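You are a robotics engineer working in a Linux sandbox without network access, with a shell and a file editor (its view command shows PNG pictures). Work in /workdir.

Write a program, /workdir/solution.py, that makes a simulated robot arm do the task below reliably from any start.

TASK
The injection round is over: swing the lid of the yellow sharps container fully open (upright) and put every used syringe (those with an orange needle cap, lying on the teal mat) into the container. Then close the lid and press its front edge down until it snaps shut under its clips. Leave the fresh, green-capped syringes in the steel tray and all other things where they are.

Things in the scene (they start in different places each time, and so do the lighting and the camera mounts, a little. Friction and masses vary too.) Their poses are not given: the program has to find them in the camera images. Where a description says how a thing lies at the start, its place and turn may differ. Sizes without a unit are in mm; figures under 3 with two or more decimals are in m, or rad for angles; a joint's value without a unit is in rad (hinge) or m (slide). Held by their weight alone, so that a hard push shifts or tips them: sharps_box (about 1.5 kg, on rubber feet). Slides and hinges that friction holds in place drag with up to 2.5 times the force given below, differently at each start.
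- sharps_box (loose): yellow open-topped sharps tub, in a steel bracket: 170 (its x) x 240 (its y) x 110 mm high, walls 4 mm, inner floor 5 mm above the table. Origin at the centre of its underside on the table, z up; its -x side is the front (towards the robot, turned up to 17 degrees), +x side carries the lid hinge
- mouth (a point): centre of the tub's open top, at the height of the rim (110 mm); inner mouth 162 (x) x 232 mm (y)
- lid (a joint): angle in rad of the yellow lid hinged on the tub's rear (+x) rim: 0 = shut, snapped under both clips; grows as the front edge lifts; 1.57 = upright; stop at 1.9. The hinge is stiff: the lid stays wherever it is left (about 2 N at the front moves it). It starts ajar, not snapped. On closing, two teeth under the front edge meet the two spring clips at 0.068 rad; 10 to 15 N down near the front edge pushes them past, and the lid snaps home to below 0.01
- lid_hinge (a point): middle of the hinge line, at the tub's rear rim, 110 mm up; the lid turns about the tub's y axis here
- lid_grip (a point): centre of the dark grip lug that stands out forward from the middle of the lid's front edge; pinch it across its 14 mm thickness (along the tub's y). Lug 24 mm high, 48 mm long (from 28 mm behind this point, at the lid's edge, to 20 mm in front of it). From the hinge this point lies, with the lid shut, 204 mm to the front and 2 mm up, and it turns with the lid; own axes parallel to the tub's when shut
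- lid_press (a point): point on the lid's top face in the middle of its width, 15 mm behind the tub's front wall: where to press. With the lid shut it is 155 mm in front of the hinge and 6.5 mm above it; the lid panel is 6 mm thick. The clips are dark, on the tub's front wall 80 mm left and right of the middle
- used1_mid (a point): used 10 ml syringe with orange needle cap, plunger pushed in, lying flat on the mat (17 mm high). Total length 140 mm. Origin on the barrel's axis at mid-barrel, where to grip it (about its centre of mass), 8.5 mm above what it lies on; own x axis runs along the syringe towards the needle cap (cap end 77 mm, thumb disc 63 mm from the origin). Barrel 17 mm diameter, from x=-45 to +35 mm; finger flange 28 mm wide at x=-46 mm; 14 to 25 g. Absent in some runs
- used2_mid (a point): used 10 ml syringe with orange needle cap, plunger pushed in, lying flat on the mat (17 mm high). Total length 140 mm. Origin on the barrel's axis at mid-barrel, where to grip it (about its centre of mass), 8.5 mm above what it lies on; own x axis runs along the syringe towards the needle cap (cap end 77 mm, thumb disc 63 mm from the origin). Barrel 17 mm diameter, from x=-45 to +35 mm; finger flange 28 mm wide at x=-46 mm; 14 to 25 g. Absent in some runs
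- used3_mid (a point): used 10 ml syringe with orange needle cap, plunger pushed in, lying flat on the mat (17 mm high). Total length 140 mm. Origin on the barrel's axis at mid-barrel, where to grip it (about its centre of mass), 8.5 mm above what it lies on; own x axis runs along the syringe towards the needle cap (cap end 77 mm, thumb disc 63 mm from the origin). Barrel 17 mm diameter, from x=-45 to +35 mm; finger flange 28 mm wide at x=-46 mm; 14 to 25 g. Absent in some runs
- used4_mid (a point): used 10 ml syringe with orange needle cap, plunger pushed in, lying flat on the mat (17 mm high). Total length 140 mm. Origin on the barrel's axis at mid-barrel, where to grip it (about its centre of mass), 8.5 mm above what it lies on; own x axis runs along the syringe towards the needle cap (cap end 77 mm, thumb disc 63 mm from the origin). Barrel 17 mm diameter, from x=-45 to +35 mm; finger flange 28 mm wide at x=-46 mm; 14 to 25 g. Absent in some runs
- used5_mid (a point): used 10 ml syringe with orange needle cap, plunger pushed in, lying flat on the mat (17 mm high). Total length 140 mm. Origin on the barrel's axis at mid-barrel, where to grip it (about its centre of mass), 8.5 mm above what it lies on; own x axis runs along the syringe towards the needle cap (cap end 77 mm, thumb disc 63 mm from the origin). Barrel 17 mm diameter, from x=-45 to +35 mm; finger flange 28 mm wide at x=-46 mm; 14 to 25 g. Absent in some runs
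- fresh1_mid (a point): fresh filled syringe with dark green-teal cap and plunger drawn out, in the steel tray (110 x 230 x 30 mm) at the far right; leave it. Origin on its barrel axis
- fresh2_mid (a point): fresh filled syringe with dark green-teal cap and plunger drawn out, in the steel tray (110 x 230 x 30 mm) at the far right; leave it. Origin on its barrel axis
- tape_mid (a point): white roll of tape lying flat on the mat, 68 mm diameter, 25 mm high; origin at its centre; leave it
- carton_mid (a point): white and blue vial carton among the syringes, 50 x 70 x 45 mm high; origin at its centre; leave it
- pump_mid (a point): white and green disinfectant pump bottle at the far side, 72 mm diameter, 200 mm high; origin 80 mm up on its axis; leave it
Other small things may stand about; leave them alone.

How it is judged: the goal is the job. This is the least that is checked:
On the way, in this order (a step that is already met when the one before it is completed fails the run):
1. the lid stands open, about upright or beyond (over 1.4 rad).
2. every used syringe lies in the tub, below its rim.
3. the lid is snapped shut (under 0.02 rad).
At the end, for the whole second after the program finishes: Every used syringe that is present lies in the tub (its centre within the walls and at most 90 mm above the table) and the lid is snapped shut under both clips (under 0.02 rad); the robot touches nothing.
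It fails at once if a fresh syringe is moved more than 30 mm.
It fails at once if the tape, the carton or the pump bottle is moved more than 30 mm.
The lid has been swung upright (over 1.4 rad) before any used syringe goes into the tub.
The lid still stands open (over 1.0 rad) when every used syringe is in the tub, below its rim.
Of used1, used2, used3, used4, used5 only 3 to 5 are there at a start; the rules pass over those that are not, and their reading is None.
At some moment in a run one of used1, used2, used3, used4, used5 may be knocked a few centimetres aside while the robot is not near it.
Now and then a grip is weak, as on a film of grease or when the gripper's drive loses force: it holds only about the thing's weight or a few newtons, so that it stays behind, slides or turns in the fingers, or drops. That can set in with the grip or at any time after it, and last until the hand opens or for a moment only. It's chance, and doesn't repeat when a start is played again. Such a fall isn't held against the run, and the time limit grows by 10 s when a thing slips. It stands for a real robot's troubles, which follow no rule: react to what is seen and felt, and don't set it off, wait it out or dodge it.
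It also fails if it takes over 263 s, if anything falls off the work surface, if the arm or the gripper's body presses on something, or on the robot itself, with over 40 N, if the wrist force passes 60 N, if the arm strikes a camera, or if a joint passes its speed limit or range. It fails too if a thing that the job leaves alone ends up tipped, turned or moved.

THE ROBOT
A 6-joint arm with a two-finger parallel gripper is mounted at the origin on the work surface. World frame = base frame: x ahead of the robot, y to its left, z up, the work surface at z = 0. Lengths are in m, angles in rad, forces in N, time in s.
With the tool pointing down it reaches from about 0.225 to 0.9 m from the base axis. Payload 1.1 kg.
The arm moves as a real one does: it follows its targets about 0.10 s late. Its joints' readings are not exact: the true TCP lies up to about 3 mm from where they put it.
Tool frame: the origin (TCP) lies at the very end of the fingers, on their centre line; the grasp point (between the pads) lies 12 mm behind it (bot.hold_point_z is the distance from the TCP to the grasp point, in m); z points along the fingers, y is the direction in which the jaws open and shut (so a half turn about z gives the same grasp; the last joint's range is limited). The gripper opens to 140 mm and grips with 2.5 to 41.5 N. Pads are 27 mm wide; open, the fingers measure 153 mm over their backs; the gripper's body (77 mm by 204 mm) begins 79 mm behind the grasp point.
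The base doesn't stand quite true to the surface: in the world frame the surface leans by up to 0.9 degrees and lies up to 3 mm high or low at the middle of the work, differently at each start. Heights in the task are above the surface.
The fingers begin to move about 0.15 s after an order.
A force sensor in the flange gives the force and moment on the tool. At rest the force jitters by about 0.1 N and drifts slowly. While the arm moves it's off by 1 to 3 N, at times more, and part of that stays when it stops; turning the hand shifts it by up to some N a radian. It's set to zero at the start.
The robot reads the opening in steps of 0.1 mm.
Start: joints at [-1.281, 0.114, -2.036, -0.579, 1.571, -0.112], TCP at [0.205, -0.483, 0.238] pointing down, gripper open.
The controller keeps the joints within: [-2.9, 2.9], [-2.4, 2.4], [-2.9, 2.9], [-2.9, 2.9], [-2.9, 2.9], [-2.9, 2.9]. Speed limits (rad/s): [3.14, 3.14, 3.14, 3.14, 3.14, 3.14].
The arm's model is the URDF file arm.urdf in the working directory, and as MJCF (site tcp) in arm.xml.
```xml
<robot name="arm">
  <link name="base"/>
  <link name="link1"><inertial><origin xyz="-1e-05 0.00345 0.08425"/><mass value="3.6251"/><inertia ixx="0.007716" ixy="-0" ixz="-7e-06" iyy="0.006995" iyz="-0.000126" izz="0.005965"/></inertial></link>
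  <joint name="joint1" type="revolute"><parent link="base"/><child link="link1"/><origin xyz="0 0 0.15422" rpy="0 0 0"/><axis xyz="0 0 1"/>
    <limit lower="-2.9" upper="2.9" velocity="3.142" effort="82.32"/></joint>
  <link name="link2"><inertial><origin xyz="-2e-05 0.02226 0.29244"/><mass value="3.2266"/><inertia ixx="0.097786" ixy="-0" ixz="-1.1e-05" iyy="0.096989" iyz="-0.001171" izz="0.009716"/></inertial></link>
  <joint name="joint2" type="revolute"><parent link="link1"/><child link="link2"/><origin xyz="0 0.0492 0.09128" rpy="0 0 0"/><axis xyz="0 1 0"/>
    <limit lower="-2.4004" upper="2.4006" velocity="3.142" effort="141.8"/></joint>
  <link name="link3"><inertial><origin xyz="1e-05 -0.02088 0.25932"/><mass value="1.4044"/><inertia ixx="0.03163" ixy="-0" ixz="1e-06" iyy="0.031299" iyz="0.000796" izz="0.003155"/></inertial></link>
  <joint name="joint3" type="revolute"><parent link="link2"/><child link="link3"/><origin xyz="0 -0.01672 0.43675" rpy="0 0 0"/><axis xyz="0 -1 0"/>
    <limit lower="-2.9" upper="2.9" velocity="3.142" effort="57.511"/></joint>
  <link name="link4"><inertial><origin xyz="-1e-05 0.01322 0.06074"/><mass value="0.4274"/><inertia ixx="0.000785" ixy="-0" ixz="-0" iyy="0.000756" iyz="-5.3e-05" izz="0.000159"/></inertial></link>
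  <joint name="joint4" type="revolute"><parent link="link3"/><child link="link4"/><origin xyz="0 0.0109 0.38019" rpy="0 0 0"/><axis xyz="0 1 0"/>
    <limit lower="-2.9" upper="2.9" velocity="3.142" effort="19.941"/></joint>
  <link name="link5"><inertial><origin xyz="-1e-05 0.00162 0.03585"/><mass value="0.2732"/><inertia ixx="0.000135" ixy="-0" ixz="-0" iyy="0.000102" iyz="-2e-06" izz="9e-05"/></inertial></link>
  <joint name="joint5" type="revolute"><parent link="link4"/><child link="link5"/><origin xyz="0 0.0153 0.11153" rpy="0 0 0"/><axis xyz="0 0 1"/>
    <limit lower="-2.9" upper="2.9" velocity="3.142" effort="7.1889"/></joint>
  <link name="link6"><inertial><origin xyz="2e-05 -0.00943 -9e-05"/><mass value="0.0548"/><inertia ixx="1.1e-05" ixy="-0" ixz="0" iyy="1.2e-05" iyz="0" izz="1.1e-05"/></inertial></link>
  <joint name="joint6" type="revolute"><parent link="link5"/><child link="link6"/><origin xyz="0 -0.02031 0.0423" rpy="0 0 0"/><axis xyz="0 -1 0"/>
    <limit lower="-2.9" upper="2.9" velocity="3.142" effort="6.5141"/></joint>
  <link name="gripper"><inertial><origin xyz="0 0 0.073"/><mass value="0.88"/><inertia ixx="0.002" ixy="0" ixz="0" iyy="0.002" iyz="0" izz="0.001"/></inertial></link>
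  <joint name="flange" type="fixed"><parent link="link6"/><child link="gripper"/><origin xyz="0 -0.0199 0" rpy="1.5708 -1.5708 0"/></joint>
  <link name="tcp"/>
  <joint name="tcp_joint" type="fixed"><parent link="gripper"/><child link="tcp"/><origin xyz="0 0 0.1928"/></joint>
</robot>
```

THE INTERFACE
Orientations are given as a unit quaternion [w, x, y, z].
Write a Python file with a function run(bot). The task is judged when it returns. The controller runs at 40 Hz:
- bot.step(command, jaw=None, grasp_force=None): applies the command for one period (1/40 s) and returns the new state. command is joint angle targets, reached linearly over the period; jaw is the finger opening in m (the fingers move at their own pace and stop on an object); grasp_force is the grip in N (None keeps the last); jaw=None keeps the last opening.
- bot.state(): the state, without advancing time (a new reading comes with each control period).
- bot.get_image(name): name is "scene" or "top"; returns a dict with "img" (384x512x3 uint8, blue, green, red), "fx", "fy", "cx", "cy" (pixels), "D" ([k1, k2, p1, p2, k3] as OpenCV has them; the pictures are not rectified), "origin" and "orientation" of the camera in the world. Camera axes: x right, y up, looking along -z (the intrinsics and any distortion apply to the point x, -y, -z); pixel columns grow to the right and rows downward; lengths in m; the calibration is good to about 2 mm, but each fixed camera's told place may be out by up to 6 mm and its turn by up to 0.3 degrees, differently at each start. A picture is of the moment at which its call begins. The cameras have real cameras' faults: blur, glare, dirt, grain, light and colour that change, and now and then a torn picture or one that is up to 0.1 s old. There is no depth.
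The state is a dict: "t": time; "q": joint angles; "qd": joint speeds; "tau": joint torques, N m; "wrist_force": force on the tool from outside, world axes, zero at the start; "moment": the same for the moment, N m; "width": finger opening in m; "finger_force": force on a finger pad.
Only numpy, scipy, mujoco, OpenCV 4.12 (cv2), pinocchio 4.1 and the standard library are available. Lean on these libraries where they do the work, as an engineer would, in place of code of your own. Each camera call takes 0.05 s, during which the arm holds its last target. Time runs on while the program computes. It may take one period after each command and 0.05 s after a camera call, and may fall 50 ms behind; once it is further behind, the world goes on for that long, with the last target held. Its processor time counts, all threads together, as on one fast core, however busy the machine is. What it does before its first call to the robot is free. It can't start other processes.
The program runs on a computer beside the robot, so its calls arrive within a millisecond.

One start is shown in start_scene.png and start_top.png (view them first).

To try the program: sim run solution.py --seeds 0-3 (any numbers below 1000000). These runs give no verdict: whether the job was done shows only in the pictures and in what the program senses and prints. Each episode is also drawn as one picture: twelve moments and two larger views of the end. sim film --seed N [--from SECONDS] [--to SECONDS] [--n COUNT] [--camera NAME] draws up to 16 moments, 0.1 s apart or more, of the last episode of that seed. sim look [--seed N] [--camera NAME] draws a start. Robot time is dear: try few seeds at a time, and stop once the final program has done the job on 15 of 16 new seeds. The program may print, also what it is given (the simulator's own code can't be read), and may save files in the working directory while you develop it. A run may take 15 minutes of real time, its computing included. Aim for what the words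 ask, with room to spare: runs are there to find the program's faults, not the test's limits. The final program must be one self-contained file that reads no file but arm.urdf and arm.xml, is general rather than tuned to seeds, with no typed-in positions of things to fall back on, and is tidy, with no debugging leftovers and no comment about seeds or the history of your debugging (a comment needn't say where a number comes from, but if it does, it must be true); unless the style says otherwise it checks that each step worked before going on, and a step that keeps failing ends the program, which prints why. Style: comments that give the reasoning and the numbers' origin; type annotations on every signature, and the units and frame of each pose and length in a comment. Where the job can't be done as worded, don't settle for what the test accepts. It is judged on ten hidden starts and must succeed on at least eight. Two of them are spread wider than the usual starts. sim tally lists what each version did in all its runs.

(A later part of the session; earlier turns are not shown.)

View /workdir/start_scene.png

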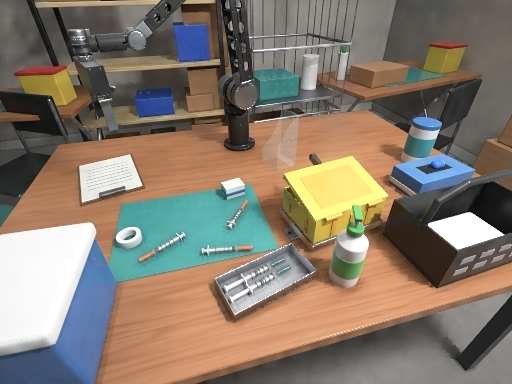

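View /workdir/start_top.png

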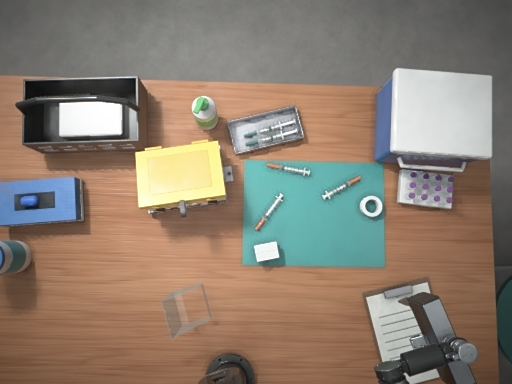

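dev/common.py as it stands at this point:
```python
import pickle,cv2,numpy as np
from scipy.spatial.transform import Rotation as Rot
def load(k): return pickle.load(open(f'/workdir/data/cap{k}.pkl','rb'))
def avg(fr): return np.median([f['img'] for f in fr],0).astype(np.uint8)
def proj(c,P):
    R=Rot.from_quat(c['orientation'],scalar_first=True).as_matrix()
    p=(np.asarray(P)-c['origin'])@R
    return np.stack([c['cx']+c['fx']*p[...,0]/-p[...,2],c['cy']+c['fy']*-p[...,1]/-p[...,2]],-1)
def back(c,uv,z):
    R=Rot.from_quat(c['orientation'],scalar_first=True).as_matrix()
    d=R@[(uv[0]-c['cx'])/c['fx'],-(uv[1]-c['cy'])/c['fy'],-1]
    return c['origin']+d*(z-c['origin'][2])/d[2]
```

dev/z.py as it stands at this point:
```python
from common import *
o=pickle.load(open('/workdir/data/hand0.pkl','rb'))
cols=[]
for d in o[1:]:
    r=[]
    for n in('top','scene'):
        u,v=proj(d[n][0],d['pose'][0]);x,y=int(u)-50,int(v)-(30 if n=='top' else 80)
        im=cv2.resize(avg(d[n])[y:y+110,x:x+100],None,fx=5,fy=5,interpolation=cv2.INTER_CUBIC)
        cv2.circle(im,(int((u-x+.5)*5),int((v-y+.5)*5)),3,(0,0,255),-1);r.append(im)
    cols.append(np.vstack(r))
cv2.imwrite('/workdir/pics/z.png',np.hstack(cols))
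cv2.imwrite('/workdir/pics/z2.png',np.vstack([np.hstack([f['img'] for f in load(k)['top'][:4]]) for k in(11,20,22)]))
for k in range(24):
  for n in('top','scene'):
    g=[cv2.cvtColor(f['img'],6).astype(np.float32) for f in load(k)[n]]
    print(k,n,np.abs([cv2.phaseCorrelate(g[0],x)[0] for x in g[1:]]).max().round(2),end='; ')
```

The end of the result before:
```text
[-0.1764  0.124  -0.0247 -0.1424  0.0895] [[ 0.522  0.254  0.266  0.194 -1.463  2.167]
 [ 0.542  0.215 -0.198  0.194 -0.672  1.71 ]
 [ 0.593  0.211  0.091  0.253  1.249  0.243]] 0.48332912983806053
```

```bash
cd /workdir; cat > dev/vis.py <<'E'
"""Open the sharps tub, put the used syringes in, and snap the lid shut.

Units are m, rad, N and s. Everything is in the world (base) frame unless a comment names another:
  tub frame      origin under the tub's centre, +x towards the hinge, z up
  lid frame      origin at the middle of the hinge, parallel to the tub frame when shut
  syringe frame  origin at mid-barrel, +x towards the needle cap
  tool frame     origin at the fingertips (TCP), z along the fingers, y across the jaws
Sizes come from the task description unless they are marked as measured in the pictures.
"""
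from __future__ import annotations

import itertools
from dataclasses import dataclass, replace
from typing import Any, Callable

import cv2
import numpy as np
import pinocchio as pin
from scipy.optimize import differential_evolution
from scipy.spatial.transform import Rotation

Array = np.ndarray

# Tub and lid, m.
TUB_HALF = np.array([0.085, 0.120])        # tub frame, outer half size
RIM_HEIGHT = 0.110
HINGE = np.array([0.085, 0.0, RIM_HEIGHT])  # tub frame
LID_TOP = 0.0065                           # lid frame, z of the top face
LUG = np.array([-0.204, 0.0, 0.002])       # lid frame
PRESS_POINT = np.array([-0.155, 0.0, LID_TOP])  # lid frame
# Lid frame (rear x, front x, half width) of the lid and of the darker panel on it; measured in the pictures.
LID_OUTLINE = (0.0, -0.176, 0.124)
LID_PANEL = (-0.025, -0.143, 0.090)
LUG_THICKNESS = 0.014

# Syringe, m.
BARREL = 0.017
THUMB_END, CAP_END = -0.063, 0.077         # syringe frame, x
CAP_START = 0.039                          # syringe frame, x; measured in the pictures

# Hand, m, tool frame.
PAD_HALF = 0.0135
FINGER_THICKNESS = 0.0065                  # (153 mm over the backs - 140 mm opening) / 2
FINGER_LENGTH = 0.091                      # 79 mm + 12 mm from the TCP to the body

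# Plan view of the work surface: rows run along world x and columns along world y. It covers the arm's reach
# in front of the base, in cells a little finer than the top camera's 3 mm pixels.
CELL = 0.0025
PLAN = np.stack(np.meshgrid(np.arange(0.15, 0.92, CELL), np.arange(-0.70, 0.60, CELL), indexing="ij"), -1)


class StepFailed(Exception):
    """A step of the job could not be done; the message says why."""


# ---------------------------------------------------------------- geometry

def turn(xy: Array, angle: Array | float) -> Array:
    """Turn plane vectors (..., 2) anticlockwise by angle (rad); the two broadcast."""
    c, s = np.cos(angle), np.sin(angle)
    return np.stack([c * xy[..., 0] - s * xy[..., 1], s * xy[..., 0] + c * xy[..., 1]], -1)


def at_height(xy: Array, z: Array | float) -> Array:
    """Points (..., 3) from plane points (..., 2) and a height, m, in the same frame."""
    return np.concatenate([xy, np.broadcast_to(z, xy.shape[:-1])[..., None]], -1)


def grid(*axes: Array | list[float]) -> Array:
    """Every combination of the given values, one per row."""
    return np.stack(np.meshgrid(*axes, indexing="ij"), -1).reshape(-1, len(axes))


def box_points(low: tuple[float, ...], high: tuple[float, ...], spacing: float) -> Array:
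    """Points that fill the box between two corners, at most `spacing` apart (m, the corners' frame)."""
    return grid(*[np.linspace(a, b, int(np.ceil((b - a) / spacing)) + 1) for a, b in zip(low, high)])


@dataclass(frozen=True)
class Tub:
    """The tub's origin (m, world), its turn about z and the lid's angle (rad).

    The fields may be columns of values, to try many poses at once."""
    x: Any
    y: Any
    yaw: Any
    lid: Any
    z: float = 0.0

    def to_world(self, points: Array) -> Array:
        """Tub frame to world, m."""
        xy = turn(points[..., :2], self.yaw) + np.stack([self.x, self.y], -1)
        return at_height(xy, points[..., 2] + self.z)

    def lid_to_world(self, points: Array) -> Array:
        """Lid frame to world, m."""
        xz = turn(points[..., ::2], -self.lid)
        y = np.broadcast_to(points[..., 1], xz.shape[:-1])
        return self.to_world(np.stack([xz[..., 0], y, xz[..., 1]], -1) + HINGE)

    def covers(self, xy: Array, margin: float = 0.0) -> Array:
        """Whether world points (m) lie over the tub's outline, grown by margin (m)."""
        return np.all(np.abs(turn(xy[..., :2] - [self.x, self.y], -self.yaw)) < TUB_HALF + margin, -1)


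# ---------------------------------------------------------------- cameras

@dataclass(frozen=True)
class View:
    """An undistorted picture (float BGR) and its camera: origin in m, world; axes as OpenCV has them."""
    image: Array
    matrix: Array
    axes: Array
    origin: Array

    @staticmethod
    def from_shots(shots: list[dict], offset: Array) -> View:
        """Merge shots of a still scene; offset (m, world) corrects the camera's told place.

        Dropping each pixel's extremes removes a torn shot, and the mean of the rest lowers the grain."""
        told = shots[0]
        stack = np.stack([shot["img"] for shot in shots])
        image = (stack.sum(0, dtype=np.float32) - stack.max(0) - stack.min(0)) / (len(shots) - 2)
        matrix = np.array([[told["fx"], 0, told["cx"]], [0, told["fy"], told["cy"]], [0, 0, 1]])
        axes = Rotation.from_quat(np.roll(told["orientation"], -1)).as_matrix() * [1, -1, -1]
        return View(cv2.undistort(image, matrix, np.asarray(told["D"])), matrix, axes, told["origin"] + offset)

    def project(self, points: Array) -> Array:
        """Pixels (..., 2) of world points (..., 3), m."""
        rays = (points - self.origin) @ (self.axes @ self.matrix.T)
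        return rays[..., :2] / rays[..., 2:]

    def sample(self, layer: Array, points: Array) -> Array:
        """Values of a picture-sized layer at world points (rows, columns, 3), m."""
        return read_pixels(layer, self.project(points))

    def plan(self, z: float) -> Array:
        """The picture redrawn on the PLAN grid, true for things at height z (m)."""
        return self.sample(self.image, at_height(PLAN, z))


def read_pixels(layer: Array, pixels: Array) -> Array:
    """Interpolated values of a layer at pixels (rows, columns, 2)."""
    return cv2.remap(layer, pixels.astype(np.float32), None, cv2.INTER_LINEAR, borderMode=cv2.BORDER_REPLICATE)


def hues(image: Array) -> tuple[Array, Array, Array]:
    """Blue, green and red as shares of the strongest channel, so that exposure and shadows drop out."""
    smooth = cv2.GaussianBlur(image, (0, 0), 0.7)
    return cv2.split(smooth / (smooth.max(-1, keepdims=True) + 2.0))


def opened(mask: Array, size: int) -> Array:
    """The mask without its parts narrower than size cells."""
    disc = cv2.getStructuringElement(cv2.MORPH_ELLIPSE, (size, size))
    return cv2.morphologyEx(mask.astype(np.uint8), cv2.MORPH_OPEN, disc) > 0


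def largest_patch(mask: Array, what: str) -> Array:
    """World xy (m) of the cells in the largest connected part of a PLAN mask."""
    count, labels, stats, _ = cv2.connectedComponentsWithStats(opened(mask, 5).astype(np.uint8))
    if count < 2:
        raise StepFailed(f"the top camera shows no {what}")
    return PLAN[labels == 1 + np.argmax(stats[1:, cv2.CC_STAT_AREA])]


# ---------------------------------------------------------------- finding the tub

def outline(rear: float, front: float, half_width: float, z: float) -> Array:
    """A rectangle (m, its part's frame) as 8 half sides of 8 points each: shape (64, 3)."""
    corners = np.array([[rear, half_width, z], [rear, -half_width, z], [front, -half_width, z], [front, half_width, z]])
    along = np.linspace(0.05, 0.95, 16)[:, None]
    return np.concatenate([a + along * (b - a) for a, b in zip(corners, np.roll(corners, -1, 0))])


LID_EDGES = np.concatenate([outline(*LID_OUTLINE, LID_TOP), outline(*LID_PANEL, LID_TOP)])
RIM_EDGES = outline(TUB_HALF[0] - 0.002, 0.002 - TUB_HALF[0], TUB_HALF[1] - 0.002, RIM_HEIGHT)


def colour_slopes(view: View, blur: float) -> tuple[Array, Array]:
    """Relative change of each colour per pixel, along columns and along rows, after a blur (pixels)."""
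    level = np.log(cv2.GaussianBlur(view.image, (0, 0), blur) + 0.3 * float(view.image.mean()))
    return cv2.Sobel(level, -1, 1, 0, scale=1 / 8), cv2.Sobel(level, -1, 0, 1, scale=1 / 8)


def edge_support(slopes: tuple[Array, Array], pixels: Array) -> Array:
    """How well outlines (poses, points, 2; pixels) lie on edges: the mean over their half sides.

    The slope is averaged with its sign along a half side, which cancels grain and wood figure; the
    square root keeps one strong stray edge from outvoting many weak true ones."""
    runs = pixels.reshape(len(pixels), -1, 8, 2)
    along = runs[:, :, -1] - runs[:, :, 0]
    along /= np.linalg.norm(along, axis=-1, keepdims=True) + 1e-9
    du, dv = (read_pixels(layer, pixels).reshape(len(pixels), -1, 8, 3).mean(2) for layer in slopes)
    return np.sqrt(np.linalg.norm(du * along[..., 1:] - dv * along[..., :1], axis=-1)).mean(1)


def maximise(score: Callable[[Array], Array], low: Array, high: Array) -> Array:
    """The best parameters within bounds; score takes one column of trial values per parameter."""
    return differential_evolution(lambda trials: -score(trials[..., None]), list(zip(low, high)), popsize=25,
                                  maxiter=60, tol=1e-3, seed=0, polish=False, vectorized=True, updating="deferred").x


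def find_tub(top: View, scene: View) -> tuple[Tub, Array]:
    """The tub with its lid ajar, and the shift (m, world) that brings the scene camera into line with the top one.

    The top camera gives place and turn. The scene camera, free to shift, gives the lid's angle from its shape."""
    blue, green, red = hues(top.plan(RIM_HEIGHT + 0.02))
    yellow = np.minimum(red, green) - blue - np.abs(red - green)  # about 0 or less on wood, mat and white
    patch = largest_patch(yellow > 0.4 * np.percentile(yellow, 99), "yellow tub")
    centre = np.array(cv2.minAreaRect(patch.astype(np.float32))[0])

    slopes = colour_slopes(top, 1.2)
    reach = np.array([0.03, 0.03, 0.6])
    guess = np.r_[centre, 0.0]
    rough = maximise(lambda p: edge_support(slopes, top.project(Tub(*p, 0.2).lid_to_world(LID_EDGES))),
                     guess - reach, guess + reach)

    top_slopes, scene_slopes = colour_slopes(top, 0.7), colour_slopes(scene, 0.7)
    sideways = scene.axes[:, :2].T

    def support(p: Array) -> Array:
        edges = Tub(*p[:4]).lid_to_world(LID_EDGES)
        shift = np.stack(p[4:], -1) @ sideways
        return edge_support(top_slopes, top.project(edges)) + edge_support(scene_slopes, scene.project(edges - shift))

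    reach = np.array([0.01, 0.01, 0.03])
    best = maximise(support, np.r_[rough - reach, 0.03, -0.018, -0.018], np.r_[rough + reach, 0.6, 0.018, 0.018])
    return Tub(*best[:4]), best[4:] @ sideways


# ---------------------------------------------------------------- finding the mat and the syringes

def find_mat(top: View) -> Array:
    """The teal mat's corners (4, 2), m, world."""
    blue, green, red = hues(top.plan(0.0))
    teal = np.minimum(green, blue) - red - np.abs(green - blue)
    patch = largest_patch(teal > 0.3 * np.percentile(teal, 95), "teal mat")
    return cv2.boxPoints(cv2.minAreaRect(patch.astype(np.float32))).astype(float)


def on_mat(mat: Array, xy: Array, margin: float = 0.0) -> Array:
    """Whether world points (..., 2) lie within the mat's corners, grown by margin; all in m."""
    sides = mat[1:3] - mat[:2]
    lengths = np.linalg.norm(sides, axis=1)
    return np.all(np.abs((xy - mat.mean(0)) @ sides.T / lengths) < lengths / 2 + margin, -1)


@dataclass(frozen=True)
class Syringe:
    """A syringe's origin (m, world) and the direction of its cap (rad from world x)."""
    xy: Array
    heading: float

    def points(self) -> Array:
        """Points on its body and flange, m, world."""
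        body = box_points((THUMB_END, -BARREL / 2, BARREL / 2), (CAP_END, BARREL / 2, BARREL), 0.009)
        local = np.r_[body, [[-0.046, -0.014, BARREL / 2], [-0.046, 0.014, BARREL / 2]]]
        return at_height(turn(local[:, :2], self.heading) + self.xy, local[:, 2])


class SyringeFinder:
    """Looks for a white bar that runs on into an orange one, each standing out from both its flanks.

    Only local contrasts are used, so it works on the mat and on the wood, under glare and in shadow.
    Poses are rows of (x, y, heading): m and rad, world."""

    def __init__(self, top: View) -> None:
        self.top = top
        image = cv2.GaussianBlur(top.image, (0, 0), 0.6)
        brightness = cv2.GaussianBlur(image.max(-1), (0, 0), 6) + 2.0
        self.white = image.min(-1) / brightness
        self.orange = (image[..., 2] - image[..., 1]) / brightness

    def read(self, layer: Array, poses: Array, local: Array) -> Array:
        """A layer's values (poses, points) at points in the syringe frame (m), at the height of its axis."""
        xy = turn(local, poses[:, 2:]) + poses[:, None, :2]
        return self.top.sample(layer, at_height(xy, BARREL / 2))

    def ridge(self, layer: Array, poses: Array, stations: Array, flank: float) -> Array:
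        """The axis's lead over the higher flank (flank m to each side) at stations (m) along it: the weaker half."""
        values = self.read(layer, poses, grid(stations, [0.0, -flank, flank])).reshape(len(poses), 2, -1, 3).mean(2)
        return (values[..., 0] - values[..., 1:].max(-1)).min(1)

    def contrasts(self, poses: Array) -> tuple[Array, Array]:
        """How much the barrel and the cap stand out at each pose."""
        return (self.ridge(self.white, poses, np.linspace(-0.038, 0.022, 6), 0.012),
                self.ridge(self.orange, poses, np.linspace(0.046, 0.070, 4), 0.010))

    def refine(self, pose: Array) -> Array:
        """The nearby pose at which a drawing of the syringe matches best, which also fixes its two ends."""
        local = box_points((THUMB_END - 0.012, -0.012), (CAP_END + 0.012, 0.012), 0.003)
        x, off_axis = local[:, 0], np.abs(local[:, 1])
        white = ((x > THUMB_END) & (x < 0.028) & (off_axis < 0.005)) | (np.abs(x + 0.046) < 0.002)
        cap = (x > CAP_START) & (x < CAP_END) & (off_axis < 0.005)
        near_cap = x > CAP_START - 0.012
        for along, across, twist in ((0.012, 0.003, 0.08), (0.003, 0.001, 0.025)):
            steps = grid(np.linspace(-along, along, 7), np.linspace(-across, across, 5), np.linspace(-twist, twist, 5))
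            trials = pose + np.c_[turn(steps[:, :2], pose[2]), steps[:, 2]]
            match = (self.read(self.white, trials, local[~near_cap]) @ (white[~near_cap] - white[~near_cap].mean())
                     + self.read(self.orange, trials, local[near_cap]) @ (cap[near_cap] - cap[near_cap].mean()))
            pose = trials[np.argmax(match)]
        return pose

    def search(self, where: Array) -> list[Array]:
        """Poses of the syringes whose middles lie in the PLAN mask `where`, the clearest first."""
        white = self.top.sample(self.white, at_height(PLAN, BARREL / 2))
        thin = cv2.morphologyEx(cv2.GaussianBlur(white, (0, 0), 1.0), cv2.MORPH_TOPHAT, np.ones((9, 9)))
        crest = (thin >= cv2.dilate(thin, np.ones((1, 5)))) | (thin >= cv2.dilate(thin, np.ones((5, 1))))
        cells = crest & where & (thin > MIN_BARREL_CONTRAST)
        middles = PLAN[cells][np.argsort(-thin[cells])[:3000]]
        if not len(middles):
            return []
        poses = np.concatenate([at_height(middles, heading) for heading in np.arange(0, 2 * np.pi, np.pi / 36)])
        barrel, cap = np.concatenate([self.contrasts(part) for part in np.array_split(poses, 12)], 1)
        likely = (barrel > MIN_BARREL_CONTRAST) & (cap > MIN_CAP_CONTRAST)
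        poses = poses[likely][np.argsort(-(barrel * cap)[likely])]
        found = []
        while len(poses):
            pose = self.refine(poses[0])
            found.append(pose)
            offsets = np.abs(turn(poses[1:, :2] - pose[:2], -pose[2]))
            poses = poses[1:][(offsets[:, 0] > CAP_END) | (offsets[:, 1] > 0.012)]
        return found


MIN_BARREL_CONTRAST = 0.08
MIN_CAP_CONTRAST = 0.05
E
cat > dev/t1.py <<'E'
from common import *
from vis import *
import time
cv2.setNumThreads(1)
tiles=[];t2=[]
for k in range(24):
    d=load(k);top=View.from_shots(d['top'],np.zeros(3));sc=View.from_shots(d['scene'],np.zeros(3))
    t=time.time();tub,sh=find_tub(top,sc);t1=time.time()-t;sc=replace(sc,origin=sc.origin+sh)
    mat=find_mat(top)
    t=time.time();f=SyringeFinder(top);S=f.search(np.ones(PLAN.shape[:2],bool));tt=time.time()-t
    b,c=f.contrasts(np.array(S))
    print(k,np.round([tub.x,tub.y,tub.yaw,tub.lid],3),sh.round(3),round(t1,1),round(tt,1),np.r_[mat.min(0),mat.max(0)].round(2),' '.join(f"{x:.2f}/{y:.2f}{'' if on_mat(mat,s[:2]) else '*'}" for x,y,s in zip(b,c,S)))
    row=[]
    for v in(top,sc):
        P=v.project(tub.lid_to_world(np.r_[LID_EDGES[::2],[LUG]]));x,y=(P.mean(0)-[55,48]).astype(int)
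        im=cv2.resize(v.image[y:y+100,x:x+110]*120/v.image.mean(),None,fx=2.3,fy=2.3,interpolation=cv2.INTER_CUBIC).clip(0,255).astype(np.uint8)
        for p in P: cv2.circle(im,tuple(((p-[x,y]+.5)*2.3).astype(int)),1,(255,0,0),-1)
        row.append(im)
    tiles.append(np.hstack(row))
    im=cv2.resize(top.image[140:280,230:410]*120/top.image.mean(),None,fx=2,fy=2).clip(0,255).astype(np.uint8)
    for s in S:
        for a in(THUMB_END,0,CAP_END):
            p=top.project(np.r_[s[:2]+turn(np.array([a,0]),s[2]),.0085]);cv2.circle(im,tuple(((p-[230,140]+.5)*2).astype(int)),2,(255,0,0) if a else(0,0,255),-1)
    t2.append(im)
cv2.imwrite('/workdir/pics/z.png',np.vstack([np.hstack(tiles[i:i+4]) for i in range(0,24,4)]))
cv2.imwrite('/workdir/pics/z2.png',np.vstack([np.hstack(t2[i:i+6]) for i in range(0,24,6)]))
E
python3 dev/t1.py
```

View /workdir/pics/z.png

View /workdir/pics/z2.png

```text
0 [ 0.489  0.176 -0.296  0.409] [ 0.008  0.002 -0.009] 0.2 0.5 [ 0.35 -0.49  0.69 -0.03] 0.45/0.44 0.45/0.41 0.40/0.41 0.38/0.46 0.37/0.38 -0.10/0.21 -0.14/0.31 0.28/-0.05* 0.06/-0.00*
1 [0.523 0.254 0.268 0.218] [-0.002  0.008  0.007] 0.2 0.4 [ 0.34 -0.48  0.68 -0.02] 0.57/0.46 0.46/0.44 0.42/0.41 0.56/0.42 0.54/0.46 0.07/0.12*
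2 [ 0.47   0.218 -0.242  0.307] [ 0.003  0.002 -0.003] 0.2 0.4 [ 0.35 -0.49  0.69 -0.03] 0.62/0.53 0.72/0.48 0.60/0.50 0.61/0.46 0.51/-0.06* 0.07/-0.02*
3 [0.544 0.197 0.05  0.101] [-0.001 -0.002  0.001] 0.2 0.4 [ 0.35 -0.49  0.7  -0.04] 0.54/0.45 0.57/0.42 0.46/0.46 0.46/-0.11* 0.20/-0.01*
4 [ 0.537  0.236 -0.257  0.316] [ 0.002 -0.002 -0.004] 0.2 0.4 [ 0.34 -0.49  0.68 -0.03] 0.67/0.43 0.53/0.45 0.55/0.47 0.44/0.49 -0.07/0.01*
5 [ 0.472  0.194 -0.239  0.355] [0.    0.001 0.   ] 0.2 0.4 [ 0.34 -0.49  0.69 -0.03] 0.37/0.43 0.35/0.43 0.55/0.42 0.19/0.10 0.09/0.05* 0.13/-0.00*
6 [0.569 0.148 0.1   0.32 ] [-0.    -0.003 -0.001] 0.2 0.4 [ 0.34 -0.49  0.69 -0.03] 0.58/0.48 0.59/0.44 0.49/0.46
7 [ 0.512  0.261 -0.161  0.196] [ 0.002 -0.005 -0.005] 0.2 0.4 [ 0.35 -0.49  0.69 -0.03] 0.53/0.47 0.52/0.47 0.56/0.42 0.42/0.43 0.20/-0.04* 0.32/-0.07*
8 [0.607 0.171 0.172 0.412] [-0.004 -0.001  0.006] 0.2 0.4 [ 0.35 -0.49  0.69 -0.03] 0.70/0.57 0.66/0.52 0.54/0.52 0.22/-0.03* -0.03/-0.01* 0.19/-0.06* 0.13/-0.04 -0.15/-0.10
9 [0.581 0.171 0.168 0.364] [ 0.003  0.003 -0.003] 0.2 0.4 [ 0.36 -0.49  0.69 -0.03] 0.28/0.28 0.32/0.28 0.31/0.29
10 [ 0.566  0.116 -0.213  0.29 ] [-0.001 -0.006 -0.001] 0.2 0.4 [ 0.34 -0.49  0.69 -0.03] 0.40/0.39 0.42/0.39 0.47/0.40 0.38/0.42 0.04/0.08* 0.09/0.03
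11 [ 0.561  0.132 -0.278  0.145] [-0.004  0.002  0.005] 0.3 0.3 [ 0.34 -0.49  0.68 -0.04] 0.25/0.22 0.25/0.24 0.22/0.21
12 [ 0.543  0.217 -0.19   0.191] [-0.002  0.006  0.004] 0.2 0.4 [ 0.35 -0.48  0.69 -0.03] 0.58/0.44 0.57/0.45 0.42/0.41 0.32/0.41 0.29/0.37 0.80/-0.10*
13 [ 0.58   0.212 -0.141  0.117] [ 0.003  0.005 -0.002] 0.2 0.4 [ 0.35 -0.49  0.69 -0.03] 0.55/0.47 0.61/0.39 0.48/0.45
14 [0.522 0.167 0.214 0.313] [0.    0.003 0.001] 0.2 0.4 [ 0.34 -0.49  0.7  -0.03] 0.59/0.50 0.54/0.42 0.44/0.37 0.14/-0.05 0.13/0.05*
15 [ 0.492  0.312 -0.273  0.292] [0.    0.003 0.001] 0.2 0.4 [ 0.35 -0.48  0.69 -0.03] 0.52/0.43 0.38/0.42 0.34/0.39 0.27/-0.05* -0.06/-0.00*
16 [ 0.508  0.283 -0.094  0.32 ] [-0.005 -0.008  0.004] 0.2 0.4 [ 0.35 -0.49  0.69 -0.04] 0.45/0.41 0.47/0.41 0.29/0.35 0.50/-0.04* 0.09/0.01 0.09/-0.01*
17 [ 0.554  0.22  -0.074  0.181] [-0.003  0.001  0.004] 0.2 0.4 [ 0.34 -0.48  0.68 -0.02] 0.62/0.49 0.60/0.45 0.51/0.44 0.52/0.43
18 [ 0.492  0.238 -0.249  0.436] [-0.002 -0.001  0.002] 0.3 0.4 [ 0.35 -0.49  0.69 -0.03] 0.41/0.29 0.36/0.35 0.31/0.31 -0.07/0.00*
19 [ 0.506  0.218 -0.257  0.196] [ 0.004  0.005 -0.004] 0.2 0.4 [ 0.35 -0.48  0.69 -0.03] 0.67/0.47 0.49/0.45 0.43/0.40 0.13/0.08* 0.12/0.13* 0.10/0.02* 0.10/0.07*
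20 [0.492 0.27  0.006 0.219] [-0.003 -0.     0.003] 0.2 0.4 [ 0.34 -0.5   0.69 -0.03] 0.57/0.37 0.55/0.41 0.36/0.41
21 [ 0.51   0.303 -0.274  0.16 ] [ 0.006  0.009 -0.004] 0.2 0.4 [ 0.35 -0.48  0.69 -0.03] 0.60/0.44 0.45/0.51 0.49/0.48 0.17/-0.05
22 [0.594 0.212 0.088 0.248] [-0.001 -0.002  0.   ] 0.2 0.4 [ 0.35 -0.49  0.69 -0.04] 0.58/0.47 0.57/0.50 0.48/0.52 0.38/-0.01* 0.13/-0.02
23 [0.57  0.156 0.176 0.26 ] [ 0.001 -0.005 -0.003] 0.2 0.4 [ 0.35 -0.5   0.7  -0.04] 0.56/0.48 0.52/0.50 0.50/0.25 0.43/0.48 0.34/0.34 0.23/-0.06* 0.07/0.04*
```

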